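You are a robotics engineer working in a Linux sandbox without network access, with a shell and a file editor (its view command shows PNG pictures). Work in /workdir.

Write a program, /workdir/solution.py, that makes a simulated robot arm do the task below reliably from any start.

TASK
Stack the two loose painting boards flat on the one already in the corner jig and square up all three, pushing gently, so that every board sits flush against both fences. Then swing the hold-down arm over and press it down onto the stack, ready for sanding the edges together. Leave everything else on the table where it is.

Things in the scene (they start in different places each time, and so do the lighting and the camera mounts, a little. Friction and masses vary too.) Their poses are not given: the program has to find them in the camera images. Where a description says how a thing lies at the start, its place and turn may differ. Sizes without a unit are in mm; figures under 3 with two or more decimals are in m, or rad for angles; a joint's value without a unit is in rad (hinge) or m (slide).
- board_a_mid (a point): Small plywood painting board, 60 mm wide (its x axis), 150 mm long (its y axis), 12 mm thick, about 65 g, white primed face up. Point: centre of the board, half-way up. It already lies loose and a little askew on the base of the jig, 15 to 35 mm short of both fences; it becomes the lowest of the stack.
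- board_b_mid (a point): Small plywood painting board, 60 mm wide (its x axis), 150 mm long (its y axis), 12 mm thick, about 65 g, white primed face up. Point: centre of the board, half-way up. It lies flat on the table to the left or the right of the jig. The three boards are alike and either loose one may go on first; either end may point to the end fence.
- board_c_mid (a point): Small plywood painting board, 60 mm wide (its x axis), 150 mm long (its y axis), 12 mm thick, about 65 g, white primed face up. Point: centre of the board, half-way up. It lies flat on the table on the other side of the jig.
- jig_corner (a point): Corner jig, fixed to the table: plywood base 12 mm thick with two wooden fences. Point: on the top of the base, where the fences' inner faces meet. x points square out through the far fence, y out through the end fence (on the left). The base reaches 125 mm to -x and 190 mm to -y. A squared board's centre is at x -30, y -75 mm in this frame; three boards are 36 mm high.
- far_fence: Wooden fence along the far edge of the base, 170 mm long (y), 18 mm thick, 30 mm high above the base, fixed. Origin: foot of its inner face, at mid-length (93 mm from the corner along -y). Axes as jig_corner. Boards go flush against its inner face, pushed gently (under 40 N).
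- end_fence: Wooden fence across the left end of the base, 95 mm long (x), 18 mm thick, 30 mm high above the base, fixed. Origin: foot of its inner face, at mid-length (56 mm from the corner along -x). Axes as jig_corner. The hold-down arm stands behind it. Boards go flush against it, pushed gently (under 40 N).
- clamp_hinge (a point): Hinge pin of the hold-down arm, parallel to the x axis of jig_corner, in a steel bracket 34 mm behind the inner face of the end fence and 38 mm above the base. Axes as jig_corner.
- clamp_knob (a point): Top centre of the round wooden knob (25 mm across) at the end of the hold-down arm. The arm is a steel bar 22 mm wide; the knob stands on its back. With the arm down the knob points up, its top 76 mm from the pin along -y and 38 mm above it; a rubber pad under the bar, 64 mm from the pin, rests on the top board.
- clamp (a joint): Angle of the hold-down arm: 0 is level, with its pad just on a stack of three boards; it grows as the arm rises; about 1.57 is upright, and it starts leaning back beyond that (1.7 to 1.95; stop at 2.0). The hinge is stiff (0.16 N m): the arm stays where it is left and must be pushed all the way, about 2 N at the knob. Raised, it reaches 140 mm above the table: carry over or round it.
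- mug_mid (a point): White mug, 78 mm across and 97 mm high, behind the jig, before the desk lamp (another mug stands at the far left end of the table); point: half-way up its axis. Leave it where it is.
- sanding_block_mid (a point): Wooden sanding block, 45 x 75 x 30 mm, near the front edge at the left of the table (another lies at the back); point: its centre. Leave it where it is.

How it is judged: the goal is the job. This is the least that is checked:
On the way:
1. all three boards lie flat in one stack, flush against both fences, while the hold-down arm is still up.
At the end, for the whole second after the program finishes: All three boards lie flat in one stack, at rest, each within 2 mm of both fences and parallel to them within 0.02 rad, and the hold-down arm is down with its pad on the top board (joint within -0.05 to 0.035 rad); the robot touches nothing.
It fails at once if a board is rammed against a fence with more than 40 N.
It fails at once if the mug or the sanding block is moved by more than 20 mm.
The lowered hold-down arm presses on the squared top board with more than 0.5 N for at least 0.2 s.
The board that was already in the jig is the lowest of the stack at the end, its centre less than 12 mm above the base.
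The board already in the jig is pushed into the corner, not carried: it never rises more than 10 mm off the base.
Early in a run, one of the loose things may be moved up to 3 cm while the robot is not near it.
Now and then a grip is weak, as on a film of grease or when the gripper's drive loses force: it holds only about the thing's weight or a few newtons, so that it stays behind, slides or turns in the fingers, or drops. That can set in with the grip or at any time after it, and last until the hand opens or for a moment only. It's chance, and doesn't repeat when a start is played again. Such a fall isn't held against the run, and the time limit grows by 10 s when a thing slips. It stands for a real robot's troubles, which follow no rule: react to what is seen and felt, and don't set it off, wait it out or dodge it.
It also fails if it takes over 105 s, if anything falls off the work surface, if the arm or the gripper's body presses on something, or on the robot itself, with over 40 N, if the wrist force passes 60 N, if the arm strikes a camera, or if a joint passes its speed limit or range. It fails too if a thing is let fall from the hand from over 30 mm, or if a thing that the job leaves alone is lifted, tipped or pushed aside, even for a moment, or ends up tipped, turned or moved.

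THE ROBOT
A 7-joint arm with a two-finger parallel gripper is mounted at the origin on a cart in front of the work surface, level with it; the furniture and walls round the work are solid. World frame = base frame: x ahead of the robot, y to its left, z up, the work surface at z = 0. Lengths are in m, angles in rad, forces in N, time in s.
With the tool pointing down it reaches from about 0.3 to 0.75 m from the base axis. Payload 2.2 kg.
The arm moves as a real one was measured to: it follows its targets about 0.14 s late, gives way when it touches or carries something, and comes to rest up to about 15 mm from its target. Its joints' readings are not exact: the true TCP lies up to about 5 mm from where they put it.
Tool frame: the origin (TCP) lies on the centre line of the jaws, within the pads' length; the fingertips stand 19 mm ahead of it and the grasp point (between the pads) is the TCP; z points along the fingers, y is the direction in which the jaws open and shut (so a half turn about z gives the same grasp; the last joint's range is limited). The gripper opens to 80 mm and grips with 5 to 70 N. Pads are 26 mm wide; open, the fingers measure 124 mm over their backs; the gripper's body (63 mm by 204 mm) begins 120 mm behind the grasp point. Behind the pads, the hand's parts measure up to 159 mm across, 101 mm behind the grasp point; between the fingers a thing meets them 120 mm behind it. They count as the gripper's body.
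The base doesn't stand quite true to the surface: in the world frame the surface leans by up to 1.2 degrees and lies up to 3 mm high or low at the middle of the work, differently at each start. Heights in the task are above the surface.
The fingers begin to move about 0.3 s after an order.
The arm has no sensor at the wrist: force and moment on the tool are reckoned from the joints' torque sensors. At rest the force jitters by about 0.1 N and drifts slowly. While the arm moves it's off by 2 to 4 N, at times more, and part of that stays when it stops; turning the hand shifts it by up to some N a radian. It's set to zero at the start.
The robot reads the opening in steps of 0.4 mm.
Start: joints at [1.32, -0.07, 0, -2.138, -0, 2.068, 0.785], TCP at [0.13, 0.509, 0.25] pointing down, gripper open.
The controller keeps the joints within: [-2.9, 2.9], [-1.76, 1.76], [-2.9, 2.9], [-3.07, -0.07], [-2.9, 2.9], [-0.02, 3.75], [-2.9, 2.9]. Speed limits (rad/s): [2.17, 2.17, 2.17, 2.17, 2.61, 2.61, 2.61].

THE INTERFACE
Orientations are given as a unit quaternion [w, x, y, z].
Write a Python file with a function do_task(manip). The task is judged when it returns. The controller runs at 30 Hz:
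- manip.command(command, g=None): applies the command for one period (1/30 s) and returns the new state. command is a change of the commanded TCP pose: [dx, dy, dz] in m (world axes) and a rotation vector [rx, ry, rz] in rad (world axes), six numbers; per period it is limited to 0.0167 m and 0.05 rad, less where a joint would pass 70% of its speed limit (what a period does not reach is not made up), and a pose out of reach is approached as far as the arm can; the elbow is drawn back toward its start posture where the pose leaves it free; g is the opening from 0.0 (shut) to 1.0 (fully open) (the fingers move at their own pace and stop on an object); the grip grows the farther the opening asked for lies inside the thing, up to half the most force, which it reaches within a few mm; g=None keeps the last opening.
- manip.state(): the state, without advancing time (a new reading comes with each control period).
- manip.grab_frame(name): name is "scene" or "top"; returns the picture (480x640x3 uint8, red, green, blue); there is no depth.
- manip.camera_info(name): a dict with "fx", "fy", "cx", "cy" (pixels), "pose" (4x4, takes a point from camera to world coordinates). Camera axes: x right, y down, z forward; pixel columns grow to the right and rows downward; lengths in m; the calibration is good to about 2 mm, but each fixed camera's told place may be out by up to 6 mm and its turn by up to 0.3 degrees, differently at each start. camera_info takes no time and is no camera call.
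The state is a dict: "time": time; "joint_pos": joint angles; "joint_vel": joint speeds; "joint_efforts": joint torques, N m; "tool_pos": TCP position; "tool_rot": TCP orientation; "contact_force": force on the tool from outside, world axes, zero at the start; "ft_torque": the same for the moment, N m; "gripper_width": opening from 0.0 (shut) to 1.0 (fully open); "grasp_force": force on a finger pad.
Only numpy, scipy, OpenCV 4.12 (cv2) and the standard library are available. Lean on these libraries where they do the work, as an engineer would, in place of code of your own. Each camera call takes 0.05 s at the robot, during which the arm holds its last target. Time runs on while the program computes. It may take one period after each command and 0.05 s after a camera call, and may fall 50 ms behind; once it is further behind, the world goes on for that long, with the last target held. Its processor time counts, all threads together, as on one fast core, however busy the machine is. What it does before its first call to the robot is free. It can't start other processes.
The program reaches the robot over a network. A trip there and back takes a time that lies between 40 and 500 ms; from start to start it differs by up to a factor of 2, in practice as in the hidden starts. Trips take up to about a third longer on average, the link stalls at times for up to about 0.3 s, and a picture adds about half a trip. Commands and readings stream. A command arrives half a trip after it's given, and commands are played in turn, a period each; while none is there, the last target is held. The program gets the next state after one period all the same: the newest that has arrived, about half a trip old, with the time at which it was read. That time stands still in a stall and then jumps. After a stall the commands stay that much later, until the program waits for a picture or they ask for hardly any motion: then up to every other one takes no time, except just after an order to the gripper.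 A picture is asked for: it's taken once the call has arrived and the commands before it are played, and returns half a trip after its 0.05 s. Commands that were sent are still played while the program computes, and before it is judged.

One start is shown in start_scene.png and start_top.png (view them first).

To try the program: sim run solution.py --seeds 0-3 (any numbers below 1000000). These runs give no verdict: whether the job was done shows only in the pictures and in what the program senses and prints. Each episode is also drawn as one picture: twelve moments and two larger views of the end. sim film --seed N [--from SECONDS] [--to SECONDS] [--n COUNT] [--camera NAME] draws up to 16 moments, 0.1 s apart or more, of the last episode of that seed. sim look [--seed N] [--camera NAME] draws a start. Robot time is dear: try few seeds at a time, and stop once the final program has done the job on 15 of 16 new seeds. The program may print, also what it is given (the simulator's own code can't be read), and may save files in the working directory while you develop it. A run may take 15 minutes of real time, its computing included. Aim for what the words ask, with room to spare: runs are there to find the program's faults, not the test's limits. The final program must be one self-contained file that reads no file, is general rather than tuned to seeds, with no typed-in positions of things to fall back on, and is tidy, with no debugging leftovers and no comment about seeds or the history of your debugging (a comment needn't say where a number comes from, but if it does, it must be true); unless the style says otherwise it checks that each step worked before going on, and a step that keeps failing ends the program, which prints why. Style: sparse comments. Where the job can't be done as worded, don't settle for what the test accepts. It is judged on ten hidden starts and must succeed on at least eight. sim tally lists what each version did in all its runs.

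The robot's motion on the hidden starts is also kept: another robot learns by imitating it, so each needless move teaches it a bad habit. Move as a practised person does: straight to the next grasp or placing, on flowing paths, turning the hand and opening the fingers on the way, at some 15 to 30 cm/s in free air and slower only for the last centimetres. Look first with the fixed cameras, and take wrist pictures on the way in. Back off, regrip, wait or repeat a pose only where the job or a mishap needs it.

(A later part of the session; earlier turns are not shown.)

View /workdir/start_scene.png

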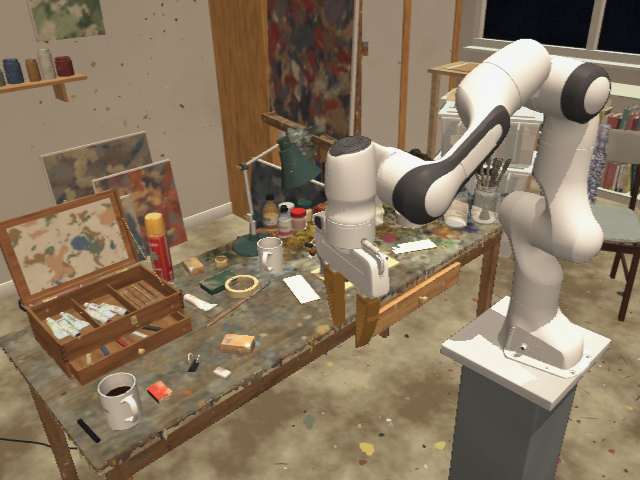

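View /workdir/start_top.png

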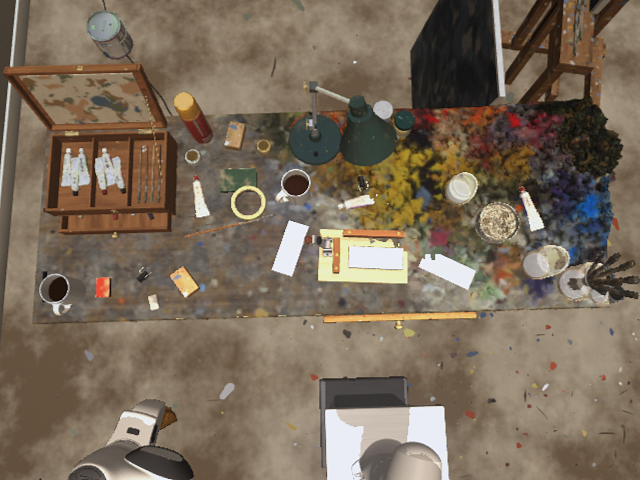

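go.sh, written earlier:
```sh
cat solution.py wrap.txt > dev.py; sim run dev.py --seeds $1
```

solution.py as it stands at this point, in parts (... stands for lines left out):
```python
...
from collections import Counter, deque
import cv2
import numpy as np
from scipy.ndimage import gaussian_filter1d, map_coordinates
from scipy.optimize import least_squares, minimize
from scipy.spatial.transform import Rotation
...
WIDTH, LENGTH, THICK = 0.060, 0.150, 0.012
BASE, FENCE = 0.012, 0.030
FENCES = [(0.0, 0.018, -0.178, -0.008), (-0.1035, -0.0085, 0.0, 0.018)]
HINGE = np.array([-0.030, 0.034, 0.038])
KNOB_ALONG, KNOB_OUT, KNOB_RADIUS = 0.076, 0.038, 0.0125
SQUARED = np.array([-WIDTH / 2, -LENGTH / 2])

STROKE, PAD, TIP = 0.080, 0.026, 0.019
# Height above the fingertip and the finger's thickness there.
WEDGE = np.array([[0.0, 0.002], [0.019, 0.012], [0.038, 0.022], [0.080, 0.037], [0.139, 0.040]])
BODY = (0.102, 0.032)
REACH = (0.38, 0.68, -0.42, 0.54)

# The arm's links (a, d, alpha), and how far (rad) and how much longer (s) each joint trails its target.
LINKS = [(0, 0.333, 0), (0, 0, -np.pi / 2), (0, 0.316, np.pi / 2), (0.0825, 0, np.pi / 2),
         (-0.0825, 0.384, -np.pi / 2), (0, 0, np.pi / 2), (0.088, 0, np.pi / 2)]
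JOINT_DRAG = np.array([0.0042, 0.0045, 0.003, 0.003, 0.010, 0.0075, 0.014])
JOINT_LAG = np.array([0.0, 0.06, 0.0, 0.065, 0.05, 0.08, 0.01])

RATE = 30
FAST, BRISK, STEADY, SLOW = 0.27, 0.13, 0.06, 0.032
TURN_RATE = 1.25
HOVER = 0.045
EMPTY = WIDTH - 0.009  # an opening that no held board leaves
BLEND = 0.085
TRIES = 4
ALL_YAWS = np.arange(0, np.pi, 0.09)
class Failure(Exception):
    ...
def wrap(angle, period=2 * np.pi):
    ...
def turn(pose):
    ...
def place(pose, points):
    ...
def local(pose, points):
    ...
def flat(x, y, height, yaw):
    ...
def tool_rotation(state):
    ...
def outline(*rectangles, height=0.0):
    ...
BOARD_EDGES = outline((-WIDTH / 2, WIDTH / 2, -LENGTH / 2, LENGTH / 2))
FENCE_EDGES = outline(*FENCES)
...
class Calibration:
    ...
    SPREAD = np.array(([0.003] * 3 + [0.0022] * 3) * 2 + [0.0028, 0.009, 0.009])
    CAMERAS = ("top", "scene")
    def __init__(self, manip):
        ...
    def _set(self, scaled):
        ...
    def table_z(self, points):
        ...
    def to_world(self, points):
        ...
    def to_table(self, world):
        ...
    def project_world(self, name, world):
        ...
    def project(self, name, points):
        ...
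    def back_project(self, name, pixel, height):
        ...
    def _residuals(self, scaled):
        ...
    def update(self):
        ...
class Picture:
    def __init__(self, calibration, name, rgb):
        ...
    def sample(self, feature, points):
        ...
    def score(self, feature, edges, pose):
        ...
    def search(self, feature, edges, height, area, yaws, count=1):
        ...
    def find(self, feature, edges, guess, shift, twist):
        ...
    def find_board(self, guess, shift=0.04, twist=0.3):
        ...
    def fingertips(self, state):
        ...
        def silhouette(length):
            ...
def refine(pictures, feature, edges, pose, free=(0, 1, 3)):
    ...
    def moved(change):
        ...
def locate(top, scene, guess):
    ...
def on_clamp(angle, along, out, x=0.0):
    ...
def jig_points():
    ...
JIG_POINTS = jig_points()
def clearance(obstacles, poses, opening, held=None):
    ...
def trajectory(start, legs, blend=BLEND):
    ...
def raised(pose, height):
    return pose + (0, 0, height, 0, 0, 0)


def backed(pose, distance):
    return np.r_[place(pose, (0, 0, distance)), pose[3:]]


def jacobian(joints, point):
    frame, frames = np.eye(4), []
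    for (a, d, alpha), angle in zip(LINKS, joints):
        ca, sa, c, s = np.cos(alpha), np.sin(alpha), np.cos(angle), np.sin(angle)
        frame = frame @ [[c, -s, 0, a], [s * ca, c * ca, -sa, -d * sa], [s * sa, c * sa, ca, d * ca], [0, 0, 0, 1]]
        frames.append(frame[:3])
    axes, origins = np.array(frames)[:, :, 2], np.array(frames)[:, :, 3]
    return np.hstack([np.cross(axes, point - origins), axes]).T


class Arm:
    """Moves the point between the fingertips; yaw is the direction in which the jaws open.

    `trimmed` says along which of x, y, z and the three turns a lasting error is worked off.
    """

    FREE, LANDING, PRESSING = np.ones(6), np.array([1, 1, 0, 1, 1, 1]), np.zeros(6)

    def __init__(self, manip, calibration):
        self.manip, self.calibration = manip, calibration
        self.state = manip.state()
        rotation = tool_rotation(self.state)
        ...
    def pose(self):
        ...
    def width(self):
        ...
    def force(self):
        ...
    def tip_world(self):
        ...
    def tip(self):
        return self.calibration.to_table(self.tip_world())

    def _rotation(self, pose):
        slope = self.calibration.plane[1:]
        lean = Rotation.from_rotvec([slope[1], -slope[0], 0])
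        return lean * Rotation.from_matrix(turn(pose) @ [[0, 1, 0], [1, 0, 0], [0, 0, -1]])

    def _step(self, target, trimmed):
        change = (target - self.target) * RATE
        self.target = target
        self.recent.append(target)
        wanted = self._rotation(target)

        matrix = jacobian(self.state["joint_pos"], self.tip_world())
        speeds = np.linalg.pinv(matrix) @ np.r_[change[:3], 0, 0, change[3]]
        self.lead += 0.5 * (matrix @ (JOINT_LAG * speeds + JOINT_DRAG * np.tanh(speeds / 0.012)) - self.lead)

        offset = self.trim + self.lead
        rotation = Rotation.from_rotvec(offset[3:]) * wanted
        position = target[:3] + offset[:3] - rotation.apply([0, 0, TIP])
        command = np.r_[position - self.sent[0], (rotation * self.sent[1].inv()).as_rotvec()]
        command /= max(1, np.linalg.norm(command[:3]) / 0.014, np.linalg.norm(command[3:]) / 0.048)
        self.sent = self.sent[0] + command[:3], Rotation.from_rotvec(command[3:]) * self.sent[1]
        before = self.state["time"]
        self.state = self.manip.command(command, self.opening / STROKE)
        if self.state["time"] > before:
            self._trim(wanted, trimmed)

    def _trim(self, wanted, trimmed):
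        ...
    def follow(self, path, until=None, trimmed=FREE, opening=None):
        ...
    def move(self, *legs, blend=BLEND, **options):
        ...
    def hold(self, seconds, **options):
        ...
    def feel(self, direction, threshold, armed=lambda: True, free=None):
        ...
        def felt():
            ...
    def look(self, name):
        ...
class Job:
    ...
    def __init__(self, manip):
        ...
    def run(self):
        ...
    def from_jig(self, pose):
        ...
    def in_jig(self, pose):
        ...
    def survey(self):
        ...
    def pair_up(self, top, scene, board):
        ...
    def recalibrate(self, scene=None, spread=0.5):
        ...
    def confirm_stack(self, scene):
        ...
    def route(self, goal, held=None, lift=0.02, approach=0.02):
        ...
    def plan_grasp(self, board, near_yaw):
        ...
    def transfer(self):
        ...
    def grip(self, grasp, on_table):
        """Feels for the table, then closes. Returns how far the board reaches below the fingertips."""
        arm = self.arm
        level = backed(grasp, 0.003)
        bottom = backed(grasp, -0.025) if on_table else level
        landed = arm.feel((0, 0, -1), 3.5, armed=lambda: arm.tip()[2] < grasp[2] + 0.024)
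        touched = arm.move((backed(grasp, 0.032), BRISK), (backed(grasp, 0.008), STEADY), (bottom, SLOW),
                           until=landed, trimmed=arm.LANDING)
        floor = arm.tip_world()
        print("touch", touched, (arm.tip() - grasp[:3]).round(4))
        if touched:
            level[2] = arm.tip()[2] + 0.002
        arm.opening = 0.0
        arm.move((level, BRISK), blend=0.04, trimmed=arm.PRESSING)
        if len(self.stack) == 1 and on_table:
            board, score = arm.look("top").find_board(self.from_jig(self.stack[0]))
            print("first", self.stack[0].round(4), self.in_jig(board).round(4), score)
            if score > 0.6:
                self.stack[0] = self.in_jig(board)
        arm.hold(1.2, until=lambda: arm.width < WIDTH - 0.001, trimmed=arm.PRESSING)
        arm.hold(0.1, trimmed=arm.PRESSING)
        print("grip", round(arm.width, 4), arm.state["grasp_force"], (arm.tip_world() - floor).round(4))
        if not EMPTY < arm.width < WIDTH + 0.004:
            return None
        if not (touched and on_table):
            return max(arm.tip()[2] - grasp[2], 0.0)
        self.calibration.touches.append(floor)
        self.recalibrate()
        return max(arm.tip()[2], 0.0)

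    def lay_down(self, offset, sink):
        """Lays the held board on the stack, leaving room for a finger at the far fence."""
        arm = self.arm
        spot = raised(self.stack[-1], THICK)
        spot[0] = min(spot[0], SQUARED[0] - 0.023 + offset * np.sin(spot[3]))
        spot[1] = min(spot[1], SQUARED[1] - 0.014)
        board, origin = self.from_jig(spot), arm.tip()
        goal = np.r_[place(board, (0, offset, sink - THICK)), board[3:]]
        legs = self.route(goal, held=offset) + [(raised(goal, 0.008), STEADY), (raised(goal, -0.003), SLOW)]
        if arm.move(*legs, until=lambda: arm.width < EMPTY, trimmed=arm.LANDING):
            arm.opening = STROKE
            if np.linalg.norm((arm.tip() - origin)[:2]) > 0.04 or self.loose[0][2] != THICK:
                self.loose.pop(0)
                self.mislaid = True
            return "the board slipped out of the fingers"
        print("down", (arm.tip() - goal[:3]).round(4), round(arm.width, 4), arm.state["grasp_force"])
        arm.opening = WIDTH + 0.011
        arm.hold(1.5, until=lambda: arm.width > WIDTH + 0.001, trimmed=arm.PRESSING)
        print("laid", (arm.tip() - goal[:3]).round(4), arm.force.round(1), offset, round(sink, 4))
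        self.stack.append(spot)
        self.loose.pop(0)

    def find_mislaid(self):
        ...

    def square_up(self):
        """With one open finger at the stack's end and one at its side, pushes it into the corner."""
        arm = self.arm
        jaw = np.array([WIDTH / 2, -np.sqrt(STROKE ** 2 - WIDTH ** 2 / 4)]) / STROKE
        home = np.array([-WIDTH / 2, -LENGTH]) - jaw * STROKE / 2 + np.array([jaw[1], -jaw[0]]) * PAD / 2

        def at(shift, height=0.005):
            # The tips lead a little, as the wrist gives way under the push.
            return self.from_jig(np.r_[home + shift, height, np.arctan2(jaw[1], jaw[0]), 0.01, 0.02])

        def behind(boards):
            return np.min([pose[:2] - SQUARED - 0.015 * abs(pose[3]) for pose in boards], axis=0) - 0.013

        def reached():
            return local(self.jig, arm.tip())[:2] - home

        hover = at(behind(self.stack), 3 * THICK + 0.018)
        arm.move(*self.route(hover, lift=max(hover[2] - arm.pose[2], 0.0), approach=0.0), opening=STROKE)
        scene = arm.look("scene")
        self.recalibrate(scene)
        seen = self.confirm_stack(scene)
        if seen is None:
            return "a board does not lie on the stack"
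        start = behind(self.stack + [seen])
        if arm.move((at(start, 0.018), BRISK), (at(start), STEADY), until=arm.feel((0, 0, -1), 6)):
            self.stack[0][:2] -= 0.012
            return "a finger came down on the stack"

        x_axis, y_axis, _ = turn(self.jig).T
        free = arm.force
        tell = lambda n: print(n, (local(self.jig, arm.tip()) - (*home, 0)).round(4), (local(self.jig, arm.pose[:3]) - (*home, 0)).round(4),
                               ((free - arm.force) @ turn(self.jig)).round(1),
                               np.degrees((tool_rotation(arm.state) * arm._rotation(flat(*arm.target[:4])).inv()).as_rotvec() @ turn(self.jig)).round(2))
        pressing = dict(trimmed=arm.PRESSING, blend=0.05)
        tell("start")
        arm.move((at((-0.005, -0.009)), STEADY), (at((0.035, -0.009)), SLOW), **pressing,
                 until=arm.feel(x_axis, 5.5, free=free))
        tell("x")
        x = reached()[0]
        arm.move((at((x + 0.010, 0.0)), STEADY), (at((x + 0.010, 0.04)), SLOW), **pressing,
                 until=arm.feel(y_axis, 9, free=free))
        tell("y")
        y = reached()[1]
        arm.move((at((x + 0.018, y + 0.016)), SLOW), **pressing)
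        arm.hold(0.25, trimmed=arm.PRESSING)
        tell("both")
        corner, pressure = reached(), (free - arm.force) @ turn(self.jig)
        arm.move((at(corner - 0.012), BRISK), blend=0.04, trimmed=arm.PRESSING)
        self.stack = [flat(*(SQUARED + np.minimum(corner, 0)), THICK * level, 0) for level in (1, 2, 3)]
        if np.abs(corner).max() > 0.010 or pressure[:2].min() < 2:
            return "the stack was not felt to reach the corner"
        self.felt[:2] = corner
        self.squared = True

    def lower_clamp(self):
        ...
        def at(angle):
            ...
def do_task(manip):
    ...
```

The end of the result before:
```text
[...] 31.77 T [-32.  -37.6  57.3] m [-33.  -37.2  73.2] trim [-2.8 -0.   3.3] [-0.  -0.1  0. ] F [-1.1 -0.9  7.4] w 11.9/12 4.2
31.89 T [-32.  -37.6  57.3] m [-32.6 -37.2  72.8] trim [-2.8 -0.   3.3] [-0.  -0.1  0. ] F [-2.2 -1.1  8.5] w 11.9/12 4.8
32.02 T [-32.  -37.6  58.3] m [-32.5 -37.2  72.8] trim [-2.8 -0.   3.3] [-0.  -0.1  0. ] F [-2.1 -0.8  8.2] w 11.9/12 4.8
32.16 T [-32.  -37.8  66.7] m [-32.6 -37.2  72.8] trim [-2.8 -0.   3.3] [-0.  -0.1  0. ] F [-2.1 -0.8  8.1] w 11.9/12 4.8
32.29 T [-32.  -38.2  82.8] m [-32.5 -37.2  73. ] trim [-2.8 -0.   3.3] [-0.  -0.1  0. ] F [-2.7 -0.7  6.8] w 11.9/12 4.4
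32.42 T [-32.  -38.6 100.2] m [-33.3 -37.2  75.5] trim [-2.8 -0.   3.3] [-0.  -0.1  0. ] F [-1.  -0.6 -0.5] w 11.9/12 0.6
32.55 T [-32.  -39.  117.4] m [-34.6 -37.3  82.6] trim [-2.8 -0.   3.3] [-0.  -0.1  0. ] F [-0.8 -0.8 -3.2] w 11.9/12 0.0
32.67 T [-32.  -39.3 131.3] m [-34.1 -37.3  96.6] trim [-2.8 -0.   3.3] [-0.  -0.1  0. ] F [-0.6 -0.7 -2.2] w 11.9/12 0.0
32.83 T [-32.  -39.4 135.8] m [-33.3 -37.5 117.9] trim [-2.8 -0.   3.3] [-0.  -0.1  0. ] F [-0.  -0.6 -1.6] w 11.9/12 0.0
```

```bash
cd /workdir; cat > ident3.py <<'E'
import pickle,sys
from solution import *
np.set_printoptions(precision=3,suppress=True,linewidth=220)
XS=[];YS=[]
base=np.array([[0,1,0],[1,0,0],[0,0,-1.]])
for key in sys.argv[1:]:
    p=pickle.load(open(f'r/{key}.pkl','rb')); log=p['log']
    t=np.array([l[0]['time'] for l in log]); q=np.array([l[0]['joint_pos'] for l in log]); qd=np.array([l[0]['joint_vel'] for l in log])
    tip=np.array([l[0]['tool_pos']+tool_rotation(l[0]).apply([0,0,TIP]) for l in log]); gf=np.array([l[0]['grasp_force'] for l in log])
    Ts=np.array([l[1] for l in log]); tr=np.array([l[2] for l in log]); tr=np.vstack([tr[:1],tr[:-1]])
    Jt=np.array([jacobian(a,b) for a,b in zip(q,tip)]); lead=np.zeros(6); L=[]
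    for i in range(len(t)):
        ch=(Ts[i]-Ts[max(i-1,0)])*30; m=Jt[max(i-1,0)]; sp=np.linalg.pinv(m)@np.r_[ch[:3],0,0,ch[3]]
        lead=lead+.5*(m@(JOINT_LAG*sp+JOINT_DRAG*np.tanh(sp/.012))-lead); L.append(lead)
    off=tr+np.array(L); pl=(p['scaled']*Calibration.SPREAD)[13:]
    Rm=Rotation.concatenate([tool_rotation(l[0]) for l in log]); ts=gaussian_filter1d(t,.7)
    qdd=np.gradient(gaussian_filter1d(qd,1,axis=0),axis=0)*30
    ok=((gf<.1)|(gf>25))&(np.abs(qd).max(1)>.03)&(tip[:,2]>.005)
    for k in np.where(np.diff(t)>.06)[0]: ok[max(k-3,0):k+14]=False
    from scipy.ndimage import minimum_filter1d
    ok=minimum_filter1d(ok.astype(int),3)>0
    def E(d):
        I=lambda A:np.column_stack([np.interp(ts-d,ts,a) for a in A.T])
        Rc=Rotation.from_rotvec(I(off[:,3:]))*Rotation.from_rotvec([pl[1],-pl[0],0])*Rotation.from_euler('ZYX',I(Ts[:,3:]))*Rotation.from_matrix(base)
        return np.c_[I(Ts[:,:3]+off[:,:3])-tip,(Rc*Rm.inv()).as_rotvec()*.25]
    ds=np.arange(.2,.5,.005); d=ds[np.argmin([np.median(np.abs(E(d)[ok,1])*np.abs(qd[ok,0])) for d in ds])]; print(key,d)
    J=Jt*np.array([1,1,1,.25,.25,.25])[:,None]
    XS.append(np.concatenate([J*g[:,None,:] for g in (qd,np.tanh(qd/.01),qdd,qd*0+1)],2)[ok].reshape(-1,28)); YS.append(E(d-.02)[ok].ravel())
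for X,y in list(zip(XS,YS))+[(np.vstack(XS),np.concatenate(YS))]:
    w=np.ones(len(y))
    for _ in range(8):
        b=np.linalg.lstsq(np.r_[X*w[:,None],np.eye(28)*.003],np.r_[y*w,np.zeros(28)],rcond=None)[0]; r=y-X@b; w=1/np.sqrt(1+(r/.002)**2)**.5
    print((r.reshape(-1,6)*1e3).std(0),np.median(np.abs(r.reshape(-1,6)),0)*1e3); print(b.reshape(4,7)*[[1],[1e3],[1],[1e3]])
E
python3 ident3.py 0.3405 0.3854 0.3441
```

```text
0.3405 0.33500000000000013
0.3854 0.2850000000000001
0.3441 0.35000000000000014
[2.978 4.829 3.907 1.425 1.64  1.759] [2.203 1.858 2.844 1.029 1.16  1.099]
[[ -0.029   0.029  -0.034   0.036   0.032   0.042  -0.028]
 [  0.755   3.12    0.834   0.479   9.234   5.557  13.509]
 [  0.004   0.003  -0.004   0.002  -0.001  -0.     -0.005]
 [-20.719  -7.962  18.876  -2.862   0.727  -1.225  -1.423]]
[ 5.148 11.487  9.782  1.811  2.238 16.023] [3.409 2.069 3.171 1.299 1.045 2.551]
[[  0.009   0.103   0.015   0.103   0.041   0.09    0.04 ]
 [  7.057   2.108   5.59    1.622  15.312   8.547  19.75 ]
 [  0.      0.006   0.001   0.005  -0.001   0.002  -0.004]
 [-14.554  -6.605  13.189   0.731  -8.558  -7.088  14.147]]
[4.326 3.457 4.157 1.561 1.91  1.422] [2.482 2.603 2.898 1.128 1.238 0.844]
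[[  0.002   0.022  -0.058   0.042   0.002   0.039  -0.008]
 [ -7.689   2.22    0.884   0.951  10.616   4.653  10.881]
 [  0.001   0.002   0.006  -0.     -0.003  -0.002  -0.004]
 [ -9.15  -12.184   3.392  -1.616   3.064  -7.655  -1.289]]
[ 5.72  10.524  9.518  1.934  2.003 13.466] [3.236 2.651 3.711 1.272 0.976 1.911]
[[ -0.024   0.076   0.001   0.077   0.084   0.075   0.029]
 [  6.121   1.592   3.333   0.301   8.766   6.933  15.518]
 [  0.002   0.005  -0.002   0.004  -0.001   0.001  -0.005]
 [-14.597  -9.113  13.717  -2.086  -3.412  -4.553   7.618]]
```

```bash
cd /workdir; cat >> ident3.py <<'E'
e=E(d-.02); dq=np.einsum('nij,nj->ni',np.linalg.pinv(J),e)
img=np.zeros((1400,1900,3),'u1')+255; tau=np.array([l[0]['joint_efforts'] for l in log])
for r_,j in enumerate((0,1,3,4,5)):
    y0=140+280*r_; cv2.line(img,(0,y0),(1900,y0),(0,0,0))
    for k in(-10,10): cv2.line(img,(0,y0+k*5),(1900,y0+k*5),(200,200,200))
    X=(t-t[0])/(t[-1]-t[0])*1900
    for v,c_ in (((dq[:,j]+(dq[:,2] if j==0 else 0))*5000,(0,0,255)),((qd[:,j]+(qd[:,2] if j==0 else 0))*250,(255,0,0))):
        cv2.polylines(img,[np.c_[X,y0-np.clip(v,-138,138)].astype('i4')],False,c_)
    for x in X[~ok]: cv2.line(img,(int(x),y0+130),(int(x),y0+138),(0,160,0))
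cv2.imwrite('z.png',img)
E
python3 ident3.py 0.3405 >/dev/null
```

View /workdir/z.png

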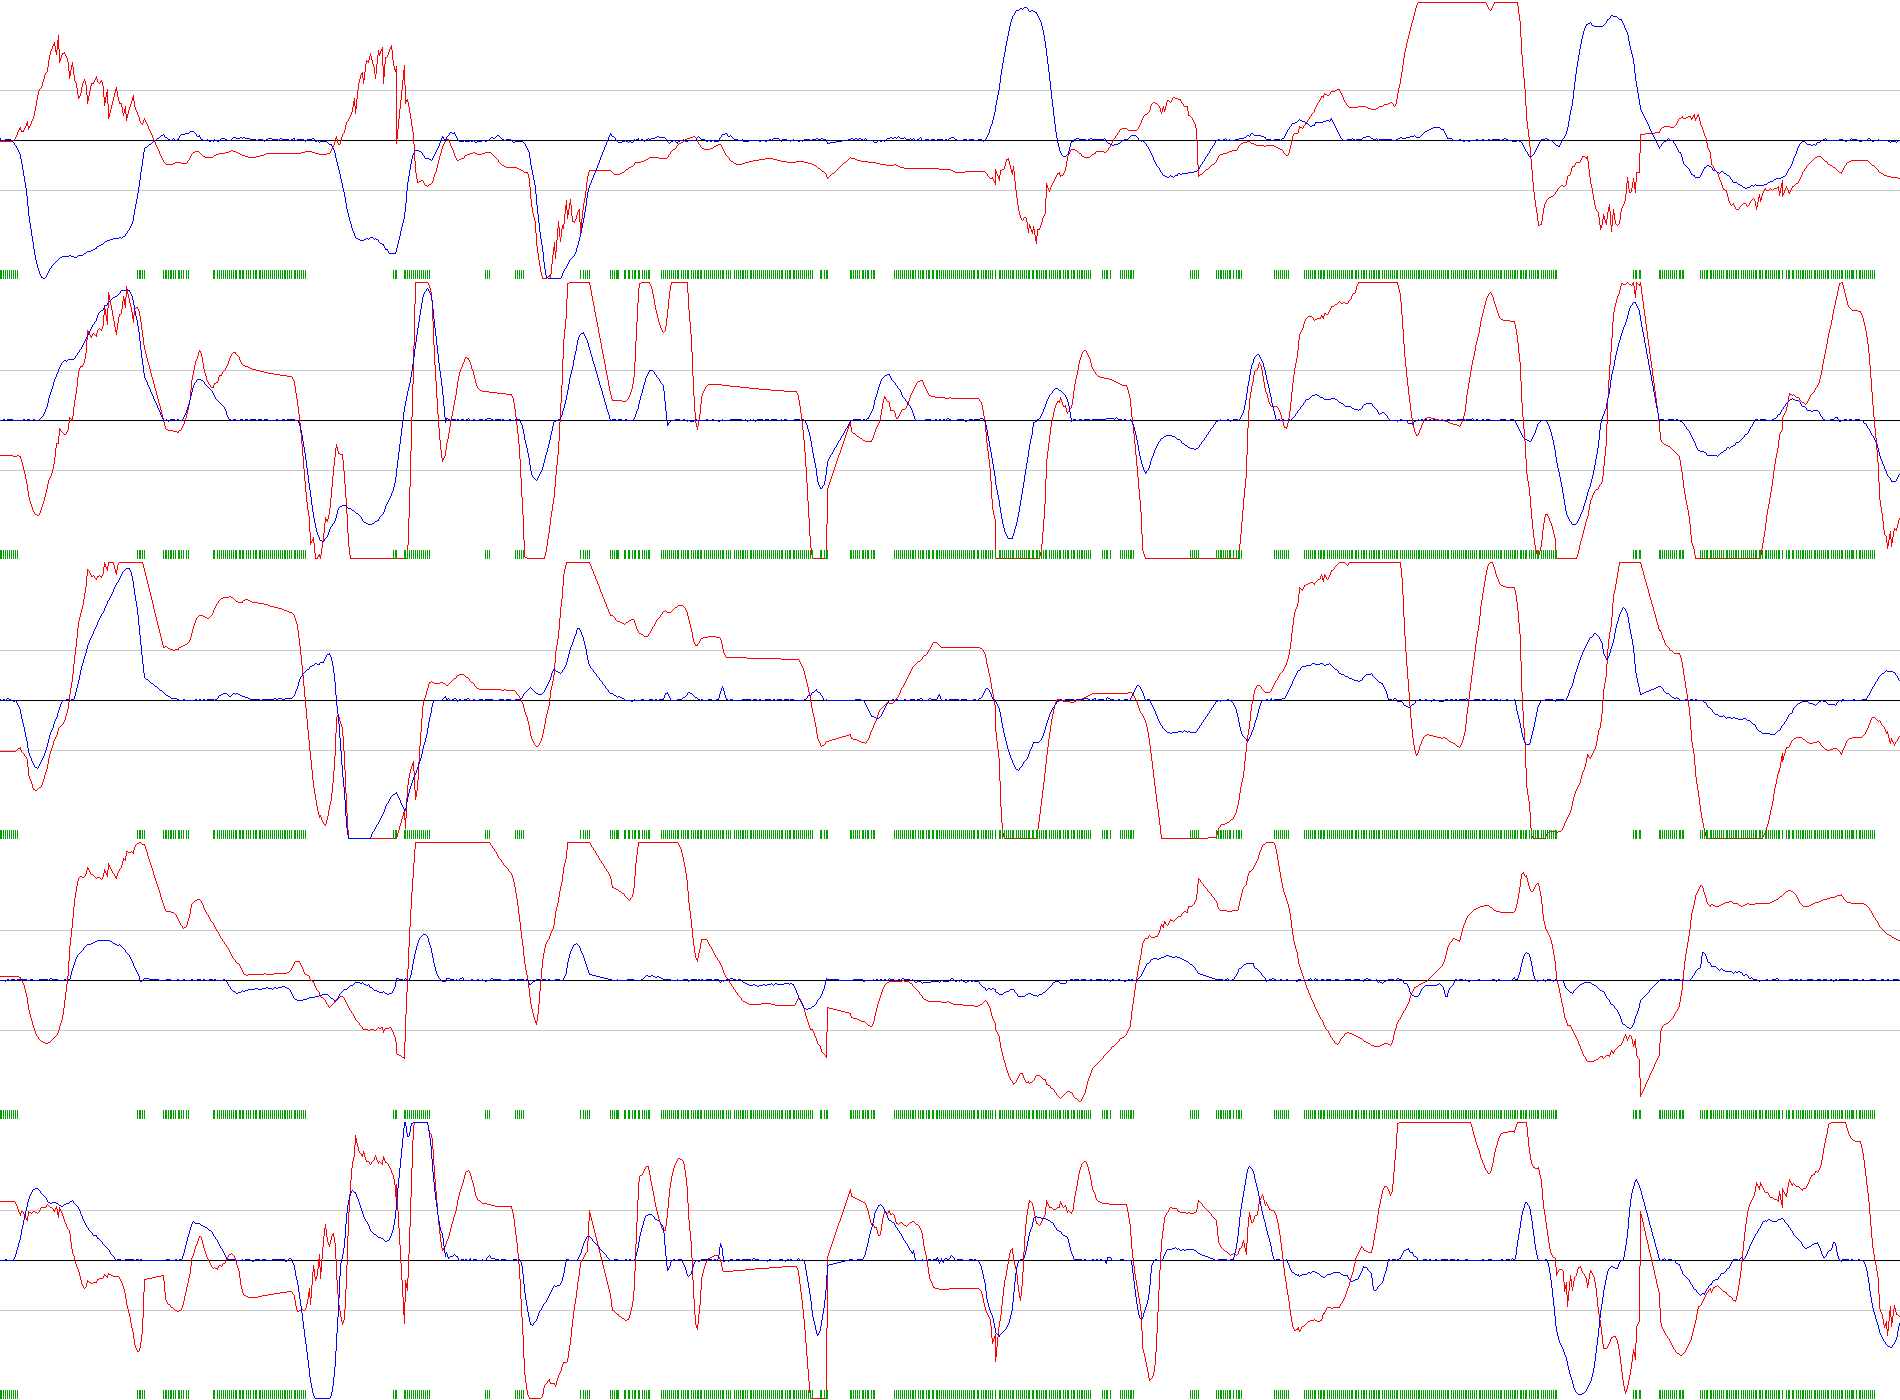

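```bash
cd /workdir; python3 - <<'E'
s=open('ident3.py').read()
s=s[:s.index("    J=Jt*")]+'''    ok&=t>3
    R3=Rm.apply([0,0,1.])
    XS.append((q[ok],qd[ok],qdd[ok],tip[ok],R3[ok],Jt[ok],{dd:E(d-dd)[ok] for dd in (.06,.10,.14,.18)}))
q,qd,qdd,tip,R3,Jt=[np.concatenate([x[i] for x in XS]) for i in range(6)]
W=np.array([1,1,1,.25,.25,.25])[:,None]; out=[]
for back in (.019,.137,.205):
  Jf=np.array([jacobian(a,b-back*z) for a,b,z in zip(q,tip,R3)])
  for kx in (300,500,750,1100):
    for kr in (5,15,40):
      for dd in (.10,.14):
        y=np.concatenate([x[6][dd] for x in XS]).ravel()
        K=np.diag([40,30,50,25,35,25,10.])+np.einsum('nij,i,nik->njk',Jf,np.repeat([kx,kr],3),Jf)
        G=(Jt*W)@np.linalg.inv(K)
        JJ=lambda sl,v:np.einsum('nij,nkj,nkl,nl->ni',G,Jf[:,sl],Jf[:,sl],v)[...,None]
        X=np.concatenate([G*qd[:,None],G*np.tanh(qd/.01)[:,None],JJ(slice(0,3),qd),JJ(slice(3,6),qd),JJ(slice(0,3),qdd),np.einsum('nij,nj->ni',Jt*W,qd)[...,None],np.tile(np.eye(6)*1e-3,(len(q),1,1))],2); X=X.reshape(-1,X.shape[2])
        w=np.ones(len(y))
        for _ in range(6):
            b=np.linalg.lstsq(X*w[:,None],y*w,rcond=None)[0]; r=y-X@b; w=1/np.sqrt(1+(r/.002)**2)**.5
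        out.append((np.abs(r).mean()*1e3,back,kx,kr,dd,np.median(np.abs(r.reshape(-1,6)),0)*1e3,b))
out.sort(key=lambda o:o[0])
for o in out[:6]: print(*o[:6]);print('   D',o[6][:7],'F',o[6][7:14],o[6][14:])
'''
open('ident4.py','w').write(s)
E
python3 ident4.py 0.3405 0.3441
```

```text
0.3405 0.33500000000000013
0.3441 0.35000000000000014
1.62788963916483 0.205 500 40 0.1 [1.199 1.755 2.041 0.948 0.559 1.208]
   D [ 5.273  6.036  2.783  3.267 -0.426 -0.599  0.316] F [0.497 1.26  0.878 0.938 0.953 0.501 0.508] [-1.251  0.99   4.018  0.042 -0.691 -0.959  3.306  0.646 -0.755 -0.281]
1.6281841840781952 0.205 750 40 0.14 [1.311 1.65  1.848 0.957 0.555 1.105]
   D [ 7.152  6.912  1.699  4.252 -1.414 -0.519  0.138] F [1.076 1.88  1.291 1.251 1.058 0.409 0.58 ] [-0.899  1.267  8.853  0.079 -0.764 -1.143  3.284  0.426 -0.74  -0.318]
1.63098059468413 0.205 500 15 0.1 [1.247 1.763 2.026 0.974 0.502 1.12 ]
   D [ 4.906  5.7    1.996  3.877  0.782 -0.124  0.284] F [0.596 1.312 0.878 0.931 0.708 0.296 0.29 ] [-1.189  0.235  3.479  0.044 -0.643 -1.041  3.121  0.638 -0.703 -0.402]
1.6318658667059194 0.205 750 40 0.1 [1.279 1.741 1.931 0.993 0.533 1.211]
   D [ 4.531  7.235  0.517  3.608 -0.206 -0.731  0.202] F [1.013 1.597 1.26  1.28  0.938 0.443 0.519] [-0.697  0.804  5.701  0.047 -0.747 -1.053  3.284  0.449 -0.711 -0.274]
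1.6341102448046032 0.205 500 40 0.14 [1.36  1.617 1.985 0.975 0.517 1.127]
   D [ 7.172  5.844  3.86   3.868 -1.514 -0.371  0.249] F [0.596 1.482 0.936 0.904 1.062 0.465 0.567] [-1.504  1.494  6.254  0.073 -0.681 -1.019  3.298  0.643 -0.795 -0.318]
1.6353502404069113 0.205 300 15 0.1 [1.25  1.686 2.156 1.036 0.433 1.103]
   D [5.377 4.865 4.005 3.497 0.714 0.012 0.369] F [0.226 1.012 0.525 0.634 0.715 0.351 0.286] [-2.275  0.319  2.22   0.038 -0.573 -0.947  3.097  0.842 -0.76  -0.431]
```

```bash
cd /workdir; python3 - <<'E'
s=open('solution.py').read()
def rep(a,b,n=1):
    global s
    assert s.count(a)>=1,a
    s=s.replace(a,b)
rep("# The arm's links (a, d, alpha), and how far (rad) and how much longer (s) each joint trails its target.","# The arm: links (a, d, alpha), and a fitted model of the springs that pull it after its target.")
rep('''JOINT_DRAG = np.array([0.0042, 0.0045, 0.003, 0.003, 0.010, 0.0075, 0.014])
JOINT_LAG = np.array([0.0, 0.06, 0.0, 0.065, 0.05, 0.08, 0.01])
''','''JOINT_SPRING = np.diag([40, 30, 50, 25, 35, 25, 10])
WRIST_SPRING, WRIST_BACK = np.diag([550] * 3 + [18] * 3), 0.186
JOINT_DAMPING = np.array([4.5, 5.5, 2.0, 3.5, 0.6, 0.0, 0.3])
JOINT_FRICTION = np.array([0.65, 1.35, 0.9, 0.95, 0.7, 0.3, 0.3])
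''')
rep('''        matrix = jacobian(self.state["joint_pos"], self.tip_world())
        speeds = np.linalg.pinv(matrix) @ np.r_[change[:3], 0, 0, change[3]]
        self.lead += 0.5 * (matrix @ (JOINT_LAG * speeds + JOINT_DRAG * np.tanh(speeds / 0.012)) - self.lead)

''','''        self.lead += 0.4 * (self._trailing(np.r_[change[:3], 0, 0, change[3]]) - self.lead)
''')
rep('''        wanted = self._rotation(target)

''','''        wanted = self._rotation(target)
''')
rep('''    def _step(self''','''    def _trailing(self, velocity):
        """How far friction and damping will hold the fingertips back at this velocity."""
        wrist = self.state["tool_pos"] - tool_rotation(self.state).apply([0, 0, WRIST_BACK])
        at_tip, at_wrist = jacobians(self.state["joint_pos"], [self.tip_world(), wrist])
        speeds = np.linalg.pinv(at_tip) @ velocity
        torques = JOINT_DAMPING * speeds + JOINT_FRICTION * np.tanh(speeds / 0.015)
        return at_tip @ np.linalg.solve(JOINT_SPRING + at_wrist.T @ WRIST_SPRING @ at_wrist, torques)

    def _step(self''')
rep("def jacobian(joints, point)","def jacobians(joints, points)")
rep("    return np.hstack([np.cross(axes, point - origins), axes]).T","    return [np.hstack([np.cross(axes, point - origins), axes]).T for point in points]")
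rep("FREE, LANDING, PRESSING = np.ones(6), np.array([1, 1, 0, 1, 1, 1]), np.zeros(6)","FREE, SLIDING, PRESSING = np.ones(6), np.eye(6)[2], np.zeros(6)")
rep(",\n                           until=landed, trimmed=arm.LANDING)",", until=landed)")
rep(", trimmed=arm.LANDING","")
rep("(at((0.035, -0.009)), SLOW), **pressing,","(at((0.035, -0.009)), SLOW), trimmed=arm.SLIDING, blend=0.05,")
rep("def at(shift, height=0.005)","def at(shift, height=0.0045)")
rep("corner - 0.012","corner - 0.014")
open('solution.py','w').write(s)
E
sed -i 's/a.trim.copy(),g))/a.trim+a.lead,g))/' wrap.txt; sh go.sh 3-5
```

```text
seed 3: ran (32.77 s, 0.1 s of it while the program computed)
  peaks (forces smoothed over 0.04 s; joint_speed as a share of its limit): {'wrist_N': 12.84, 'joint_speed': 0.42}
  printed:
    3.3 hover [-0.0003  0.0009  0.     -0.0092  0.      0.    ] 0.7524267435073853
    4.5 touch True [-0.0007  0.0024  0.0006]
    5.0 first [-0.0606 -0.0987  0.012  -0.0099  0.      0.    ] [-0.0607 -0.0991  0.012  -0.0078  0.      0.    ] 0.9475530982017517
    5.3 grip 0.0571 34.999807476997375 [ 0.0021 -0.0033  0.0011]
    8.5 down [-0.0031 -0.002  -0.0013] 0.0571 34.990808218717575
    9.1 laid [-0.0013  0.0001 -0.0018] [-1.1 -0.2 -1.5] 0.0 0.0012
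    11.1 hover [-0.0227  0.0043  0.     -0.0162  0.      0.    ] 0.6078938841819763
    11.1 stack [-0.0607 -0.0991  0.024  -0.0078  0.      0.    ] [-0.0603 -0.0989  0.024  -0.0112  0.      0.    ] 0.8667395710945129
    12.5 touch True [ 0.0003  0.0012 -0.0014]
    13.3 grip 0.0571 34.95365917682648 [ 0.0007 -0.0006  0.0017]
    15.3 down [-0.0035  0.0005  0.0003] 0.0571 34.95765835046768
    15.9 laid [-0.0028 -0.0022  0.0004] [ 0.8  0.1 -0.3] 0.0 0.0016
    17.7 stack [-0.0607 -0.0991  0.036  -0.0078  0.      0.    ] [-0.0638 -0.0996  0.036  -0.0034  0.      0.    ] 0.7144713997840881
    18.6 start [-0.0444 -0.0365  0.0092] [-0.0468 -0.0377  0.0045] [0. 0. 0.] [ 1.31 -0.96  0.43]
    20.2 x [-0.0002 -0.0098  0.0048] [ 0.0138 -0.009   0.0045] [ 6.2  1.9 -3.7] [ 1.58 -0.35  0.42]
    21.2 y [ 0.0007 -0.0007  0.0039] [0.0098 0.0235 0.0045] [ 7.3 10.8 -4.7] [0.97 0.27 0.32]
    22.1 both [ 0.0008 -0.0006  0.0041] [0.0178 0.0153 0.0045] [ 8.1  9.6 -3.6] [0.77 0.64 0.23]
    24.9 check 0.9799960851669312 [-0.0009 -0.0006] 0.004094829551400725
    28.0 clamp True [ 0.0023  0.0034 -0.0028] [-4.20309645 -1.88737232 10.07567113]
    29.0 END
    31.4 FINAL 0.6 0.93 [-3.2 -0.6] 0.0107
    31.4 key 0.3405
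seed 4: ran (27.47 s, 0.85 s of it while the program computed)
  peaks (forces smoothed over 0.04 s; joint_speed as a share of its limit): {'wrist_N': 15.63, 'joint_speed': 0.54}
  printed:
    Traceback (most recent call last):
      File "/workdir/dev.py", line 791, in do_task
        try: j.run()
             ~~~~~^^
      File "/workdir/dev.py", line 475, in run
        raise Failure(f"{trouble}, {TRIES} times")
    program.Failure: the board is not where it was, 4 times
    3.3 hover [-0.0002  0.0002  0.      0.013   0.      0.    ] 0.7281591892242432
    4.6 touch True [-0.0016  0.0027  0.0035]
    5.4 first [-0.0523 -0.0996  0.012  -0.0092  0.      0.    ] [-0.0523 -0.0996  0.012  -0.0092  0.      0.    ] 0.8827387690544128
    5.6 grip 0.0571 34.97839272022247 [ 0.0027 -0.0047  0.0013]
    8.7 down [-0.0013 -0.0031  0.0016] 0.0571 35.00602304935455
    9.2 laid [-0.0009 -0.0025  0.0016] [ 1.1 -0.8  0.5] 0.0 0.0017
    11.5 hover [ 0.0065 -0.0032  0.      0.0248  0.      0.    ] 0.3346242308616638
    11.5 the board is not where it was
    13.5 candidate [0.527 0.046 0.037 2.961 0.012 0.01 ] 0.871139645576477
    13.5 candidate [ 0.487 -0.104  0.014  1.458  0.002  0.055] 0.7050978541374207
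    13.5 candidate [ 0.7   -0.259  0.035  2.551  0.685  0.12 ] 0.39211395382881165
    13.5 candidate [ 0.546 -0.11   0.011  1.448  0.007  0.061] 0.41687482595443726
    15.5 hover [ 0.0075 -0.004   0.      0.05    0.      0.    ] 0.34058088064193726
    15.5 the board is not where it was
    17.5 candidate [0.527 0.046 0.037 2.961 0.016 0.009] 0.8717687129974365
    17.5 candidate [ 0.487 -0.104  0.014  1.463 -0.     0.053] 0.7074470520019531
    17.5 candidate [ 0.7   -0.259  0.036  2.554  0.682  0.125] 0.39018404483795166
    17.5 candidate [ 0.546 -0.11   0.012  1.45   0.009  0.056] 0.41731587052345276
    19.5 hover [ 0.0075 -0.004   0.      0.0469  0.      0.    ] 0.3524802327156067
    19.5 the board is not where it was
    21.5 candidate [0.527 0.046 0.037 2.961 0.013 0.009] 0.8715770244598389
    21.5 candidate [ 0.487 -0.104  0.014  1.461  0.004  0.054] 0.7060253024101257
    21.5 candidate [ 0.7   -0.259  0.036  2.553  0.684  0.118] 0.3932424485683441
    21.5 candidate [ 0.546 -0.11   0.012  1.451  0.011  0.056] 0.41579046845436096
    23.5 hover [ 0.0063 -0.0036  0.      0.0573  0.      0.    ] 0.3529796898365021
    23.5 the board is not where it was
    Traceback (most recent call last):
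      File "/workdir/dev.py", line 791, in do_task
        try: j.run()
             ~~~~~^^
      File "/workdir/dev.py", line 475, in run
        raise Failure(f"{trouble}, {TRIES} times")
    program.Failure: the board is not where it was, 4 times
    
    23.5 END
    26.1 FINAL 0.92 0.81 [-27.6 -24.7] -0.0117
    26.1 key 0.3854
seed 5: ran (65.68 s, 0.17 s of it while the program computed)
  peaks (forces smoothed over 0.04 s; joint_speed as a share of its limit): {'wrist_N': 14.01, 'joint_speed': 0.41}
  printed:
    Traceback (most recent call last):
      File "/workdir/dev.py", line 791, in do_task
        try: j.run()
             ~~~~~^^
      File "/workdir/dev.py", line 475, in run
        raise Failure(f"{trouble}, {TRIES} times")
    program.Failure: the stack is not seen flush with the fences, 4 times
    2.9 hover [-0.0011 -0.001   0.      0.0109  0.      0.    ] 0.7827474474906921
    4.0 touch True [-0.0016  0.0006  0.0035]
    4.5 first [-0.0611 -0.0996  0.012  -0.0326  0.      0.    ] [-0.061  -0.0999  0.012  -0.032   0.      0.    ] 0.8963066935539246
    4.8 grip 0.0571 35.004531224258244 [ 0.0014 -0.0016  0.001 ]
    7.7 down [ 0.0002 -0.0004 -0.0018] 0.0571 34.995860159397125
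    8.2 laid [ 0.0002 -0.     -0.0019] [-0.7 -1.5 -0.2] 0.0 0.0013
    10.1 hover [ 0.0175 -0.0088  0.      0.0096  0.      0.    ] 0.7250525951385498
    10.1 stack [-0.061  -0.0999  0.024  -0.032   0.      0.    ] [-0.0649 -0.0941  0.024  -0.0418  0.      0.    ] 0.7888765931129456
    11.4 touch True [-0.0002  0.0014 -0.002 ]
    12.2 grip 0.0571 34.994352757930756 [ 0.0007 -0.0002  0.002 ]
    14.2 down [-0.0006  0.0016  0.0027] 0.0551 35.01472860574722
    14.7 laid [-0.0006  0.0009  0.0026] [ 0.2 -0.3  1.4] 0.0 0.0018
    16.6 stack [-0.061  -0.0999  0.036  -0.032   0.      0.    ] [-0.0685 -0.1036  0.036  -0.0324  0.      0.    ] 0.6971622109413147
    17.6 start [-0.0513 -0.0405  0.0068] [-0.052  -0.0421  0.0045] [0. 0. 0.] [ 1.24 -0.82 -0.22]
    19.0 x [-0.0062 -0.0137  0.0049] [ 0.0059 -0.009   0.0045] [ 5.5  3.  -4.2] [ 1.36 -0.23 -0.1 ]
    19.7 y [-0.0057 -0.0128  0.0049] [0.0038 0.0143 0.0045] [ 4.3  9.3 -3.7] [ 0.73  0.3  -0.23]
    20.7 both [-0.0055 -0.013   0.0049] [0.0118 0.0032 0.0045] [ 7.9  7.7 -4.7] [ 0.5   0.98 -0.26]
    21.2 the stack was not felt to reach the corner
    22.2 stack [-0.0355 -0.088   0.036   0.      0.      0.    ] [-0.0458 -0.0761  0.036   0.2282  0.      0.    ] 0.7784208655357361
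    23.1 start [-0.0325 -0.0265  0.0045] [-0.0322 -0.026   0.0045] [0. 0. 0.] [ 0.85 -0.54 -0.1 ]
    24.1 x [-0.0071 -0.0113  0.0055] [ 0.0077 -0.009   0.0045] [ 5.6  3.  -2.3] [0.9  0.2  0.04]
    24.9 y [-0.007  -0.0104  0.0051] [0.0029 0.0138 0.0045] [ 4.9  9.2 -2.8] [ 0.35  0.66 -0.06]
    25.7 both [-0.0068 -0.0105  0.0052] [0.0109 0.0056 0.0045] [ 7.9  7.8 -4.1] [ 0.1   1.14 -0.16]
    26.3 the stack was not felt to reach the corner
    27.2 stack [-0.0368 -0.0855  0.036   0.      0.      0.    ] [-0.0459 -0.0783  0.036   0.2017  0.      0.    ] 0.7634280323982239
    28.1 start [-0.0328 -0.0227  0.0041] [-0.0319 -0.0235  0.0045] [0. 0. 0.] [ 0.94 -0.53  0.1 ]
    29.3 x [-0.0072 -0.0131  0.005 ] [ 0.0118 -0.009   0.0045] [ 5.8  2.9 -4.2] [1.19 0.5  0.23]
    30.2 y [-0.0079 -0.0083  0.0043] [0.0028 0.0167 0.0045] [ 3.   9.5 -2.2] [0.69 0.69 0.16]
    31.1 both [-0.0077 -0.0085  0.0042] [0.0108 0.0077 0.0045] [ 6.3  7.1 -3.5] [0.48 1.17 0.08]
    33.9 check 0.8691965937614441 [-0.0148 -0.005 ] 0.16929692085312897
    33.9 the stack is not seen flush with the fences
    36.1 stack [-0.0448 -0.08    0.036   0.1693  0.      0.    ] [-0.0447 -0.0764  0.036   0.2084  0.      0.    ] 0.8803806900978088
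    37.0 start [-0.0309 -0.0181  0.0091] [-0.0308 -0.0215  0.0045] [0. 0. 0.] [ 1.05 -0.88  0.06]
    38.2 x [-0.0054 -0.0105  0.0058] [ 0.0138 -0.009   0.0045] [ 5.6  1.3 -5.1] [ 1.15 -0.3  -0.02]
    39.2 y [-0.0051 -0.0095  0.0053] [0.0046 0.0198 0.0045] [ 4.8  9.5 -4.9] [0.68 0.4  0.01]
    40.2 both [-0.0049 -0.0096  0.0053] [0.0126 0.0065 0.0045] [ 7.8  7.2 -5.4] [ 0.29  0.83 -0.08]
    43.1 check 0.9180525541305542 [-0.0141 -0.0051] 0.16707638391932145
    43.1 the stack is not seen flush with the fences
    45.2 stack [-0.0441 -0.0801  0.036   0.1671  0.      0.    ] [-0.0449 -0.0766  0.036   0.1963  0.      0.    ] 0.8707172274589539
    46.1 start [-0.0307 -0.0193  0.0092] [-0.0309 -0.0226  0.0045] [0. 0. 0.] [ 1.03 -0.88  0.02]
    47.3 x [-0.0042 -0.0099  0.0055] [ 0.0136 -0.009   0.0045] [ 5.7  0.7 -3.4] [ 1.22  0.19 -0.05]
    48.2 y [-0.0042 -0.0087  0.0051] [0.0058 0.0182 0.0045] [ 3.6  9.3 -2.3] [ 0.51  0.44 -0.05]
    49.2 both [-0.004  -0.009   0.0052] [0.0138 0.0073 0.0045] [ 7.5  7.6 -3.9] [ 0.36  0.91 -0.09]
    52.0 check 0.9417711496353149 [-0.0133 -0.0049] 0.1683982454425923
    52.0 the stack is not seen flush with the fences
    54.3 stack [-0.0433 -0.0799  0.036   0.1684  0.      0.    ] [-0.044  -0.0767  0.036   0.1927  0.      0.    ] 0.8715948462486267
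    55.2 start [-0.0296 -0.0185  0.0136] [-0.0299 -0.022   0.0045] [0. 0. 0.] [ 1.09 -0.89  0.09]
    56.5 x [-0.0037 -0.0093  0.0051] [ 0.0163 -0.009   0.0045] [ 6.4  0.6 -3.3] [1.25 0.03 0.01]
    57.5 y [-0.0036 -0.008   0.0045] [0.0063 0.0216 0.0045] [ 4.5  9.4 -2.9] [0.57 0.34 0.03]
    58.5 both [-0.0034 -0.0082  0.0045] [0.0143 0.008  0.0045] [ 7.6  6.1 -2.9] [ 0.3   0.82 -0.01]
    61.4 check 0.9535345435142517 [-0.0126 -0.0048] 0.16721184100512665
    61.4 the stack is not seen flush with the fences
    Traceback (most recent call last):
      File "/workdir/dev.py", line 791, in do_task
        try: j.run()
             ~~~~~^^
      File "/workdir/dev.py", line 475, in run
        raise Failure(f"{trouble}, {TRIES} times")
    program.Failure: the stack is not seen flush with the fences, 4 times
    
    61.4 END
    64.3 FINAL 0.88 0.94 [-13.4  -4.9] 0.1586
    64.3 key 0.3441
seed 3 drawn, picture: /workdir/pics/film_20_3.png
seed 4 drawn, picture: /workdir/pics/film_20_4.png
seed 5 drawn, picture: /workdir/pics/film_20_5.png
3 run
```

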